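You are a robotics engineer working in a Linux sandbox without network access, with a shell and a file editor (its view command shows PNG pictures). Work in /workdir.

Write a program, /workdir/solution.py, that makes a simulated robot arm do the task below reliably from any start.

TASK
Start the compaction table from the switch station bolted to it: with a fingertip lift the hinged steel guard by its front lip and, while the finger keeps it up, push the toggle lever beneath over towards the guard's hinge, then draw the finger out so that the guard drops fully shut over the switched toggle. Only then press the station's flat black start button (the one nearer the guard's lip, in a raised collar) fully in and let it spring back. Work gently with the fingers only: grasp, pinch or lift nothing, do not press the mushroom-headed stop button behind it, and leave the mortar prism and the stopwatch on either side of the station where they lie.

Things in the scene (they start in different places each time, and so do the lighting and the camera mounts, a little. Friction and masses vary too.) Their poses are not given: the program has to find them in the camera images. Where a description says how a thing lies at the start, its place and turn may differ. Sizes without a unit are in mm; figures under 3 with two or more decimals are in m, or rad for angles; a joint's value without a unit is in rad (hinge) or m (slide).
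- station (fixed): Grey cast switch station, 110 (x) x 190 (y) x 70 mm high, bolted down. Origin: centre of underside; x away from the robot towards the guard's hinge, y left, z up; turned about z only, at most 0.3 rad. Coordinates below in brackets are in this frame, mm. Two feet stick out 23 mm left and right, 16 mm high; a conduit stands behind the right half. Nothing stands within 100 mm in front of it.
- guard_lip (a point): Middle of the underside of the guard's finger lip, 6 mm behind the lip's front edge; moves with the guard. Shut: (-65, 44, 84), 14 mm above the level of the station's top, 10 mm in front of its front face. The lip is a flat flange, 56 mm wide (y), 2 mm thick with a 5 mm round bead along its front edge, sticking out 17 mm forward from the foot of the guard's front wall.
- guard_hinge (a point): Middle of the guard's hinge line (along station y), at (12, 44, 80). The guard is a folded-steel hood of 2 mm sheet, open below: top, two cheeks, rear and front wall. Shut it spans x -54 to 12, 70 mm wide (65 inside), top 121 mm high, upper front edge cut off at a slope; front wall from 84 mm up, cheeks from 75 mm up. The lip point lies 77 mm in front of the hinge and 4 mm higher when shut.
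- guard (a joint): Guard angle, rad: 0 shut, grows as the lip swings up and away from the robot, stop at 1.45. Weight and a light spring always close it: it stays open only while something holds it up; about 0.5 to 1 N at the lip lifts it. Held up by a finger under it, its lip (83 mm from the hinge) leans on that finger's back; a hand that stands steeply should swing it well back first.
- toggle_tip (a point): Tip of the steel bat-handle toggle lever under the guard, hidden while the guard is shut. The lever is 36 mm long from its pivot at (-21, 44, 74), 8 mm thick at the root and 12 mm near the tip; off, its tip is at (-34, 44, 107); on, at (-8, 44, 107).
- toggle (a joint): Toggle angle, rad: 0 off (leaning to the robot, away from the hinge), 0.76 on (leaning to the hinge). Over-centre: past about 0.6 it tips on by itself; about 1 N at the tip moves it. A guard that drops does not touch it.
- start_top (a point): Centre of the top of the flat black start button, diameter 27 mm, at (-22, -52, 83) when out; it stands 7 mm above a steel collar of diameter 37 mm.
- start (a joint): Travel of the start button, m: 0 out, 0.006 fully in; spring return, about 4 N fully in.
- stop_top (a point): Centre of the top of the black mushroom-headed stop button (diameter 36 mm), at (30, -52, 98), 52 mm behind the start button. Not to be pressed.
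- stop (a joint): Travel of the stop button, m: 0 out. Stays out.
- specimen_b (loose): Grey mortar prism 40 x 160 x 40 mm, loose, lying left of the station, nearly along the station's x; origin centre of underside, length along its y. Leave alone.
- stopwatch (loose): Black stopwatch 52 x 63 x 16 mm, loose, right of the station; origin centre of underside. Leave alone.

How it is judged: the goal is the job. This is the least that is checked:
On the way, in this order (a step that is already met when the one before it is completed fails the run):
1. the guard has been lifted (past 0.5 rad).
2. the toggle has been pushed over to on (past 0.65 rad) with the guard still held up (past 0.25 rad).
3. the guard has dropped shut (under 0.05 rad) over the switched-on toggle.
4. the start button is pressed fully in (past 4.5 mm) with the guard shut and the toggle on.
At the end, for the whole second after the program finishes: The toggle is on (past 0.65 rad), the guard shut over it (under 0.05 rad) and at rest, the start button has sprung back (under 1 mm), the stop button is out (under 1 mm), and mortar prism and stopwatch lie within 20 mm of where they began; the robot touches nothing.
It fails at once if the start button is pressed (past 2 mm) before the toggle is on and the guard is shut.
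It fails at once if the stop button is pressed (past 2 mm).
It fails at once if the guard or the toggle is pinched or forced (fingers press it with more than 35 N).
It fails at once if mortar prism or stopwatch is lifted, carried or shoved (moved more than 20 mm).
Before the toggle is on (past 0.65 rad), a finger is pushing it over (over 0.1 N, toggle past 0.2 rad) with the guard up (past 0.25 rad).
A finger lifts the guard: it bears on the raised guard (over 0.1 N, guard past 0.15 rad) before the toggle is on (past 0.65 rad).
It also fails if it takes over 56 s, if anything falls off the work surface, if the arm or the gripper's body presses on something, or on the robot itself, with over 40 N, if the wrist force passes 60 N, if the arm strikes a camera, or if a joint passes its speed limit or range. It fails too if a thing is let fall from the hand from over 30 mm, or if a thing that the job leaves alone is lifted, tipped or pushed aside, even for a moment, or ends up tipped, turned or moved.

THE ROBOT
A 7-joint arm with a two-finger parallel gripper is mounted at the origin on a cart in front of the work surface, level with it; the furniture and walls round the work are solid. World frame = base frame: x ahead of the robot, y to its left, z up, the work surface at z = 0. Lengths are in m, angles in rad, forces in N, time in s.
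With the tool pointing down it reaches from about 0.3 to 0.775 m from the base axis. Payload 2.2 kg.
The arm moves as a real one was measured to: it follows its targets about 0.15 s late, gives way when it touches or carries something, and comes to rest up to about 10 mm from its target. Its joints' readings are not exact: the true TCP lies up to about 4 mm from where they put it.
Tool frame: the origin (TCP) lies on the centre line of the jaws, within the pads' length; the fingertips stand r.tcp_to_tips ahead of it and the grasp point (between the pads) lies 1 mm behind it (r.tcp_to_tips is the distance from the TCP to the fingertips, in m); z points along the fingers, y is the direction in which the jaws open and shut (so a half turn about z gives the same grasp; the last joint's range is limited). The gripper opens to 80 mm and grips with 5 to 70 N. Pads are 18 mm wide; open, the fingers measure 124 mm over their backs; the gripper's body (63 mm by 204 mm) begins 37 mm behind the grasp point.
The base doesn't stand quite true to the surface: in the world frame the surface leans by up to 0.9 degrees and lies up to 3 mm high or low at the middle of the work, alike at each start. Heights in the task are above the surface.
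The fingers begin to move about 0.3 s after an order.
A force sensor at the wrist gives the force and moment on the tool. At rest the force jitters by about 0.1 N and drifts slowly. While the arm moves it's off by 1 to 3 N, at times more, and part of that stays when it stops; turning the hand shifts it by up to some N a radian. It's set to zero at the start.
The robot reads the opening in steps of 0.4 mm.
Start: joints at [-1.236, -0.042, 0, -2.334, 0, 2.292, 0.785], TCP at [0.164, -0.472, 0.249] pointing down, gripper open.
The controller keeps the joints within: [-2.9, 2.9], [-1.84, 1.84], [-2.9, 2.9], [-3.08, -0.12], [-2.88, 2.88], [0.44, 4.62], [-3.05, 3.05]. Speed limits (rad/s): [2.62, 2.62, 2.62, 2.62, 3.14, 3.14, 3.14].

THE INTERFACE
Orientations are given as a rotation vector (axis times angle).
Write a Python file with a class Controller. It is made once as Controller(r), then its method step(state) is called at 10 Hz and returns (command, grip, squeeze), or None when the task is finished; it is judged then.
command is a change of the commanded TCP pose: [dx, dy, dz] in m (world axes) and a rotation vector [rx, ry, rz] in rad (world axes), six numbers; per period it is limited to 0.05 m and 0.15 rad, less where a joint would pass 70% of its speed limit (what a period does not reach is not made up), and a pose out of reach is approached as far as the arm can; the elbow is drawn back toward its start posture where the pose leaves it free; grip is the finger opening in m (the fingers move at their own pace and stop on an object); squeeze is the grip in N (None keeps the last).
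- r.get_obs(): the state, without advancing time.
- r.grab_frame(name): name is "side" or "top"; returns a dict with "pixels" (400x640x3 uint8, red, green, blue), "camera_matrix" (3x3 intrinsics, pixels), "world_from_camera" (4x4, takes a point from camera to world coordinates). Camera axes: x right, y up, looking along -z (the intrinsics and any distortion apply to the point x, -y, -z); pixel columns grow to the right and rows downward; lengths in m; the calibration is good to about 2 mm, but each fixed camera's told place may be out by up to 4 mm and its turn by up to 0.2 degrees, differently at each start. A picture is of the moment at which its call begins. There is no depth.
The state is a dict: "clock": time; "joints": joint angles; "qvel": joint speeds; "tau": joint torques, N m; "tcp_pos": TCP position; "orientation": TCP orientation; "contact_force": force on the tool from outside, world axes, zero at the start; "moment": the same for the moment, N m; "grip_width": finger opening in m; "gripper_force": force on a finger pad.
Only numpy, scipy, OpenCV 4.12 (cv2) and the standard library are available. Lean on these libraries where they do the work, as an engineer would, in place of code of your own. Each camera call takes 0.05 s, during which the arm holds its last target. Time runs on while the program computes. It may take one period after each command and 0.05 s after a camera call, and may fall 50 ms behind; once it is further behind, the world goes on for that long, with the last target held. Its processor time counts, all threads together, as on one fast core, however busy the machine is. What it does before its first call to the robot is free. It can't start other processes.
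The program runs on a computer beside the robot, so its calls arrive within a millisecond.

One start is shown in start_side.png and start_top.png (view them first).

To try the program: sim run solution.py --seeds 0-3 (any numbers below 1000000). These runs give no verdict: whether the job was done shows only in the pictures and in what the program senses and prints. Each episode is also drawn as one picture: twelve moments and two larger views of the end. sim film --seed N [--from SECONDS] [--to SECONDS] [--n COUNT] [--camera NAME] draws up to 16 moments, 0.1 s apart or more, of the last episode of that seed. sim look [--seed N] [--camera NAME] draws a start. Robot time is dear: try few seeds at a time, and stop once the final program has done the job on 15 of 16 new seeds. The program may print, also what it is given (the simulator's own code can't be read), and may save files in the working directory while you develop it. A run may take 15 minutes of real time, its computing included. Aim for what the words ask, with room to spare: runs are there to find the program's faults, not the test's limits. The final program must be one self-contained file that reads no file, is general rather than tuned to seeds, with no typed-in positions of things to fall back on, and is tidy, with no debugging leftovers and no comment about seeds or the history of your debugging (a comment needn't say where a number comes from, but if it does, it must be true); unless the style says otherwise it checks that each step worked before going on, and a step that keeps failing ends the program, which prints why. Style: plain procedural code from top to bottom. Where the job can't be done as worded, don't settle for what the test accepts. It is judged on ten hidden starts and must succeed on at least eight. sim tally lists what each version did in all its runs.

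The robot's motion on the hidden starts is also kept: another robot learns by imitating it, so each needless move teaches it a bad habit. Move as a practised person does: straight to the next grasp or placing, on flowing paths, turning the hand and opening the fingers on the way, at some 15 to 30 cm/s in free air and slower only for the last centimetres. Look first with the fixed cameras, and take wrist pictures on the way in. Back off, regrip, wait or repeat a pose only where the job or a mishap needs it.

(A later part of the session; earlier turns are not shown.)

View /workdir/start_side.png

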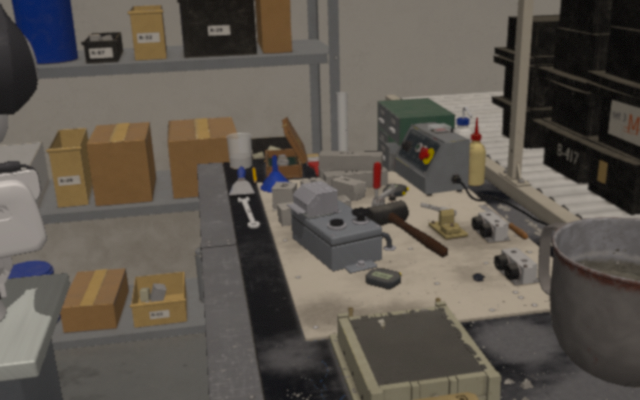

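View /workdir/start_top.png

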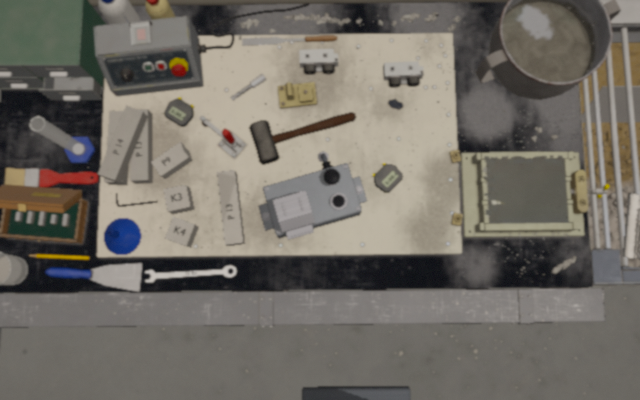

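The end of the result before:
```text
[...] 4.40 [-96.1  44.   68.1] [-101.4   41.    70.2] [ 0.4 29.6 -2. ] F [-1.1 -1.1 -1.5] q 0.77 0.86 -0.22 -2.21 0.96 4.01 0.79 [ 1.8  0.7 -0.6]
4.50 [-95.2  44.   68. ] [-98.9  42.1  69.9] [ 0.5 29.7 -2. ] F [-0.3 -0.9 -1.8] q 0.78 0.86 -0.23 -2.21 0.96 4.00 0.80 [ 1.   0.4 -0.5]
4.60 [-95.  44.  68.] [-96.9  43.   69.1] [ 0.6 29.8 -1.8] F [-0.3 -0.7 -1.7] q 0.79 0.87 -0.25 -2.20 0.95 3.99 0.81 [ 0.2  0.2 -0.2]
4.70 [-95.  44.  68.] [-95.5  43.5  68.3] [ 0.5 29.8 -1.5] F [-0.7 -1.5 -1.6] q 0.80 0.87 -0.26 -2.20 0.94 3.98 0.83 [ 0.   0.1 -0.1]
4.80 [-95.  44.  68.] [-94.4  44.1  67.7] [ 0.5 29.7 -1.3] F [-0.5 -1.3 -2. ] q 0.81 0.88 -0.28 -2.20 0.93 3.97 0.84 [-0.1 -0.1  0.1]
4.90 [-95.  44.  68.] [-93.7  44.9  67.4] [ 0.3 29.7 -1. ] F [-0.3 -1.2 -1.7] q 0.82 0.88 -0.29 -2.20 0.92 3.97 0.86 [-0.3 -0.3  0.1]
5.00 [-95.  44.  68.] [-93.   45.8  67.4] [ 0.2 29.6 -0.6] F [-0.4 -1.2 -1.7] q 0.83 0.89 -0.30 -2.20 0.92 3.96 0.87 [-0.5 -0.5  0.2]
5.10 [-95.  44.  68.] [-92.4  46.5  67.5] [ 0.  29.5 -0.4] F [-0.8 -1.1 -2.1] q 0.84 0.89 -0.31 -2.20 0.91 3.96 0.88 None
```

```bash
cd /workdir; cat > rect.py <<'E'
from solution import *
import glob,pickle
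rows={k:[] for k in range(4)}
for f in sorted(glob.glob('data/r*.pkl'))[:6]:
    log,fr,arm=pickle.load(open(f,'rb'))
    for k,(n,o,F) in enumerate(fr[2:]):
        pose=np.r_[o['tcp_pos'],o['orientation']]
        a,b=np.meshgrid(np.arange(-40,40,.25),np.arange(25,-65,-.25))
        if n=='top': P=np.stack([0*a+9,a,b],-1)
        else: P=np.stack([-a,0*a+13,b],-1)
        uv=project(F,to_world(pose,P.reshape(-1,3)*MM)).reshape(*a.shape,2).astype(np.float32)
        im=cv2.remap(F['pixels'][...,::-1].copy(),uv,None,cv2.INTER_CUBIC)
        for x in(-9,0,9):
            for z in(8,-10,-38): cv2.circle(im,(int((x+40)*4),int((25-z)*4)),2,(0,0,255),-1)
        rows[k].append(im)
cv2.imwrite('T.png',np.vstack([np.hstack(rows[k]) for k in (0,2,1,3)]))
E
python3 rect.py
```

View /workdir/T.png

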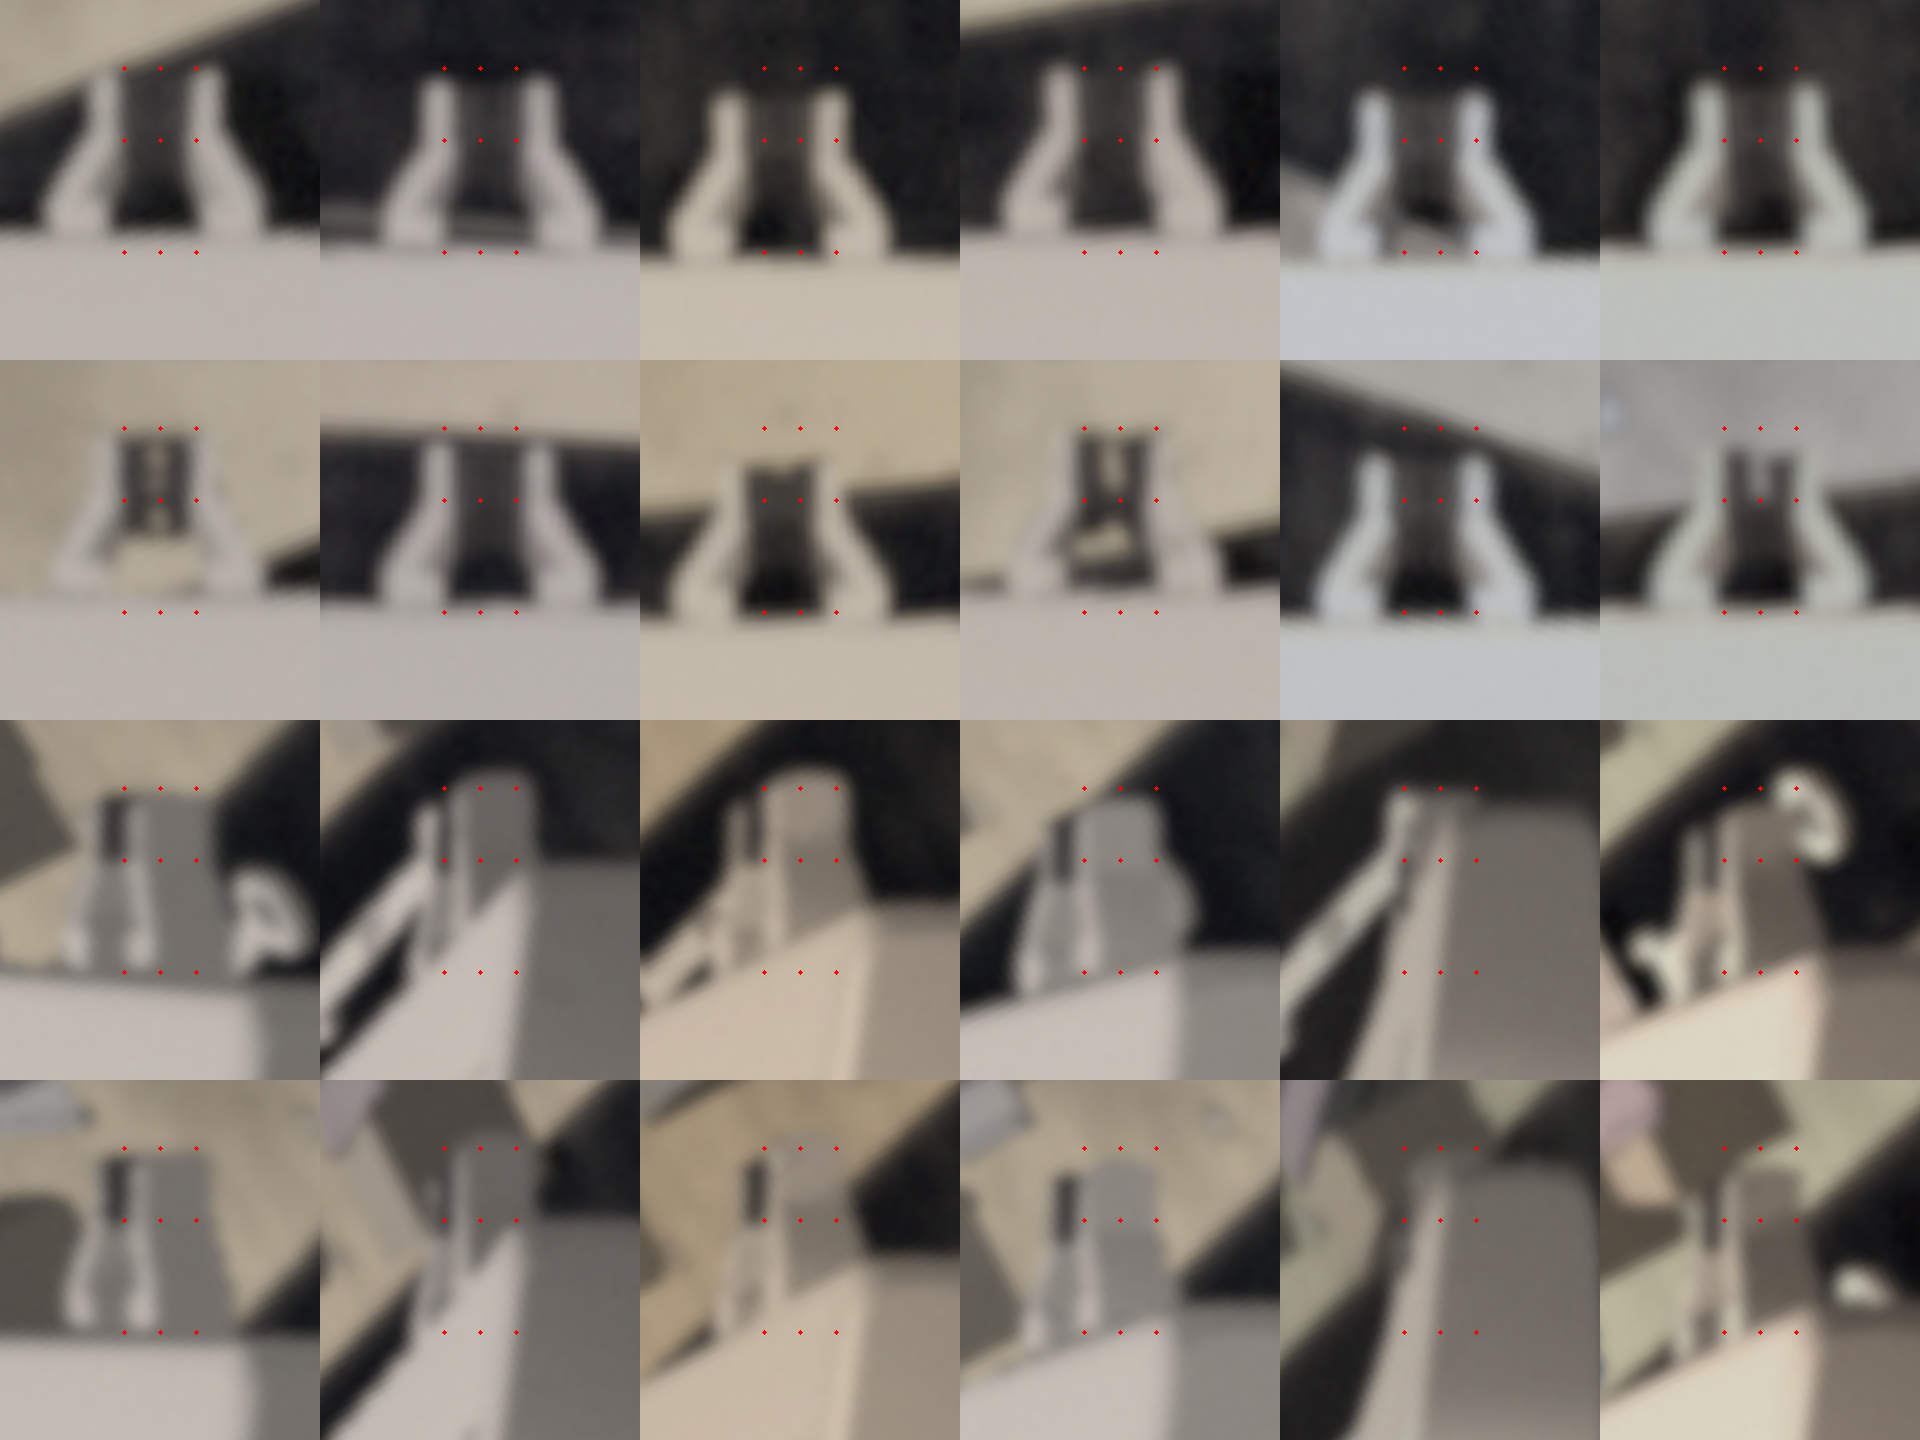

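```bash
cd /workdir; cat > rect.py <<'E'
from solution import *
import glob,pickle
rows={k:[] for k in range(4)}
for f in sorted(glob.glob('data/r*.pkl'))[:6]:
    log,fr,arm=pickle.load(open(f,'rb'))
    print((arm['seen']['side']-arm['seen']['top']).round(4),arm['seen']['top'].round(3))
    for k,(n,o,F) in enumerate(fr[2:]):
        pose=np.r_[o['tcp_pos'],o['orientation']]
        if n=='top': continue
        a,b=np.meshgrid(np.arange(-100,60,.25),np.arange(30,-130,-.25))
        P=np.stack([-a,0*a+100,b],-1)
        uv=project(F,to_world(pose,P.reshape(-1,3)*MM)).reshape(*a.shape,2).astype(np.float32)
        im=cv2.remap(F['pixels'][...,::-1].copy(),uv,None,cv2.INTER_CUBIC)
        for x in(-20,0,20):
            for z in(-38,-58,-78,-98): cv2.circle(im,(int((x+100)*4),int((30-z)*4)),2,(0,0,255),-1)
        rows[k].append(im)
cv2.imwrite('T.png',np.vstack([np.hstack(rows[1][:3]),np.hstack(rows[1][3:])]))
E
python3 rect.py
```

View /workdir/T.png

```text
[-0.0031  0.      0.0075  0.      0.      0.    ] [ 0.656  0.058 -0.     0.     0.    -0.318]
[-0.0009  0.      0.006   0.      0.      0.    ] [ 0.643  0.04  -0.     0.     0.     0.04 ]
[0.0058 0.     0.004  0.     0.     0.    ] [ 0.646  0.049 -0.     0.     0.    -0.085]
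[-0.0051  0.      0.0116  0.      0.      0.    ] [ 0.658  0.059 -0.     0.     0.    -0.16 ]
[0.0016 0.     0.0065 0.     0.     0.    ] [ 0.642  0.096 -0.     0.     0.     0.267]
[-0.0032  0.      0.0102  0.      0.      0.    ] [ 0.646  0.1   -0.     0.     0.    -0.097]
```

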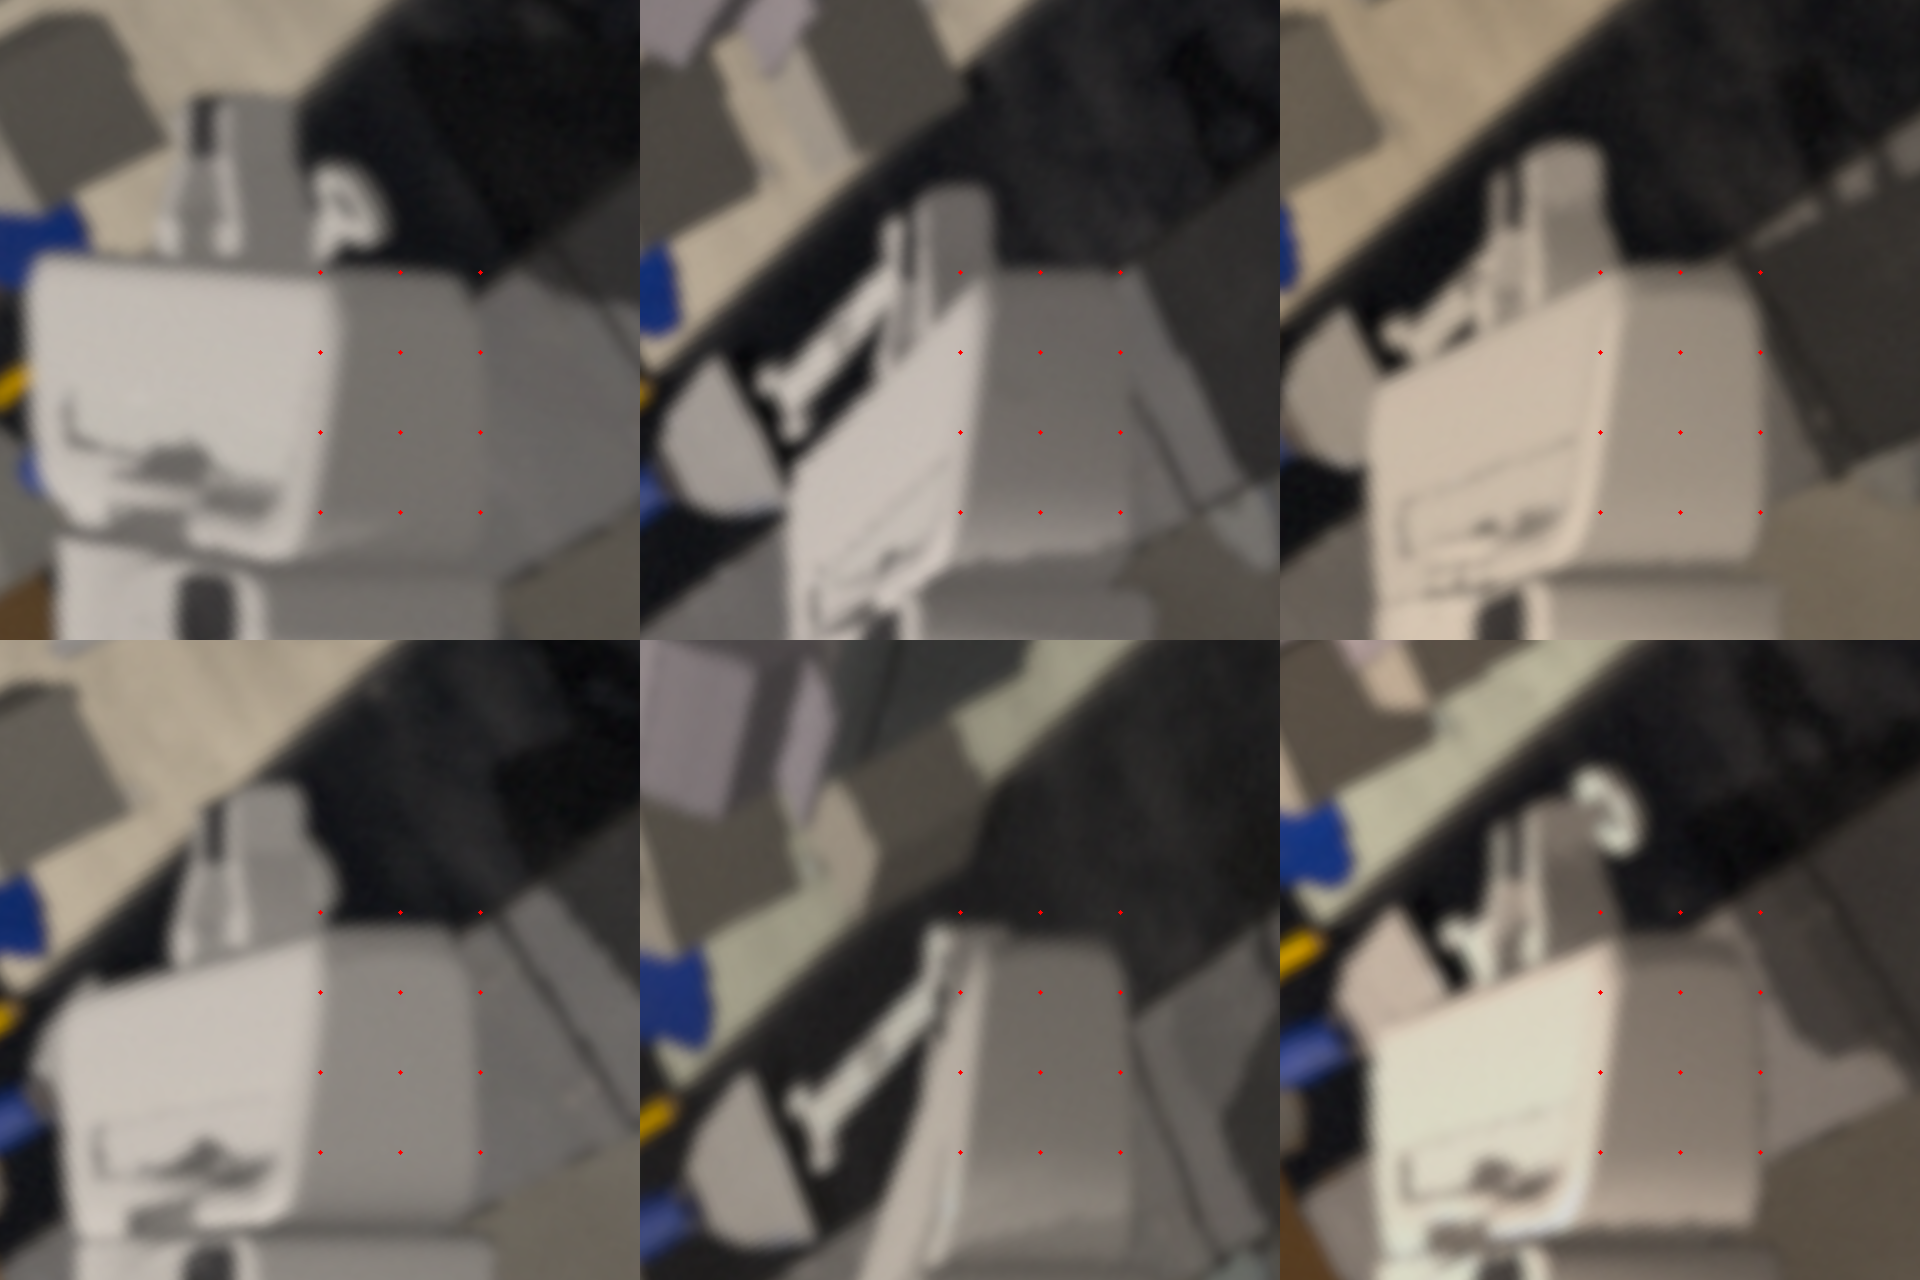

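```bash
cd /workdir; python3 - <<'E'
s=open('solution.py').read()
s=s.replace('''

def to_world''','''
HAND_EDGES = {
    "top": np.vstack([edge for s in (-1, 1) for edge in (
        line((9, 16 * s, 4), (9, 16 * s, -6), 2), line((9, 8 * s, 4), (9, 8 * s, -10), 2),
        line((8, 11 * s, 8.5), (8, 13 * s, 8.5), 1), line((9, 18 * s, -13), (10, 25 * s, -25), 2),
        line((14, 34 * s, -38), (14, 80 * s, -38), 8))]),
    "side": np.vstack([
        line((-8, 96, -37), (10, 96, -37), 2), line((14, -70, -38), (14, 85, -38), 16),
        line((16, 100, -50), (21, 100, -95)), line((-17, 100, -50), (-20, 100, -95))])}


def to_world''',1)
open('solution.py','w').write(s)
E
cat > hf.py <<'E'
from solution import *
import glob,pickle,time,sys
np.set_printoptions(linewidth=220,precision=1,suppress=True)
rows={'top':[],'side':[]};res={'top':[],'side':[]}
for f in sorted(glob.glob('data/r*.pkl'))[int(sys.argv[1]):][:6]:
    log,fr,arm=pickle.load(open(f,'rb'));out=[]
    for k,(n,o,F) in enumerate(fr[2:4]):
        F['image']=F['pixels'].astype(np.float32);t=time.time()
        pose=np.r_[o['tcp_pos'],o['orientation']]
        p=search_and_fit(F,pose,HAND_EDGES[n],[0,1] if n=='top' else [0,2],.012)
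        off=np.linspace(-1.5,1.5,31);res[n].append(off[edge_profiles(F,p,HAND_EDGES[n],off)[2].argmax(1)])
        out+=[(arm['seen'][n][:3]-(p-pose)[:3])*1e3,(p-pose)[:3]*1e3,round(edge_score(F,p,HAND_EDGES[n]),2),round(time.time()-t,3)]
        cc=project(F,o['tcp_pos']).astype(int)-([64,40] if n=='top' else [90,60])
        im=cv2.resize(F['pixels'][cc[1]:cc[1]+100,cc[0]:cc[0]+128,::-1],None,fx=5,fy=5,interpolation=cv2.INTER_CUBIC)
        for u in project(F,to_world(p,HAND_EDGES[n][:,:3])): cv2.circle(im,tuple(((u-cc+.5)*5).astype(int)),2,(0,0,255),-1)
        rows[n].append(im)
    print(*out)
for n in res:print(np.median(res[n],0))
cv2.imwrite('T.png',np.vstack([np.hstack(rows[n][i:i+3]) for n,i in(('top',0),('side',0),('side',3))]))
E
python3 hf.py 0
```

View /workdir/T.png

```text
[653.5  57.4  -0. ] [2.3 0.4 0. ] 0.99 0.016 [654.1  57.8   7.4] [-1.4  0.   0.1] 0.77 0.015
[643.5  42.4  -0. ] [-0.7 -2.2  0. ] 1.0 0.016 [641.8  40.2   8.7] [ 0.1  0.  -2.7] 0.81 0.014
[648.9  43.6  -0. ] [-2.7  5.5  0. ] 1.0 0.016 [651.2  49.1   6.1] [ 0.8  0.  -2.1] 0.99 0.015
[655.4  57.   -0. ] [2.6 1.6 0. ] 1.0 0.016 [655.9  58.6   8.4] [-3.   0.   3.2] 0.96 0.014
[647.2  93.6  -0. ] [-4.8  2.6  0. ] 1.0 0.015 [649.4  96.2   6.9] [-5.5  0.  -0.4] 0.85 0.015
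[647.2  99.5  -0. ] [-0.9  0.6  0. ] 1.0 0.015 [648.3 100.2   7.3] [-5.2  0.   2.9] 0.79 0.015
[-0.4 -0.1 -0.1 -0.2 -0.2 -0.3 -0.2 -0.4 -0.4 -0.3 -0.3 -0.3 -0.6 -0.5 -0.3 -0.3  1.1  1.1  1.   1.1 -0.6 -0.4 -0.6 -0.5 -0.4 -0.5 -0.4 -0.3  0.2  0.2  0.   0.2  0.1  0.3  0.1  0.3  0.2  0.3  0.5  0.5  0.3  0.2  0.7
  0.6  0.4  0.3  0.4  0.4  0.3  0.3  0.1 -0.9 -0.8 -0.8 -0.8  0.3  0.7  0.6  0.5  0.5  0.5  0.8  0.5  0.1  0.   0.1 -0.   0.3  0.1  0.1]
[ 0.   0.1 -0.2  0.2 -0.2  0.1 -0.2  0.  -0.2  0.  -0.   0.2 -0.4  0.1  0.6  0.7 -0.2 -0.1 -0.7 -0.  -0.4 -0.2  0.   0.1  0.2  0.2  0.1 -0.2 -0.2 -0.1 -0.1 -0.2 -0.3 -0.3 -0.7  0.7  0.7  0.9  0.8  1.1  0.9  0.8  0.9
  0.5  0.5  0.1 -0.1  0.1]
```

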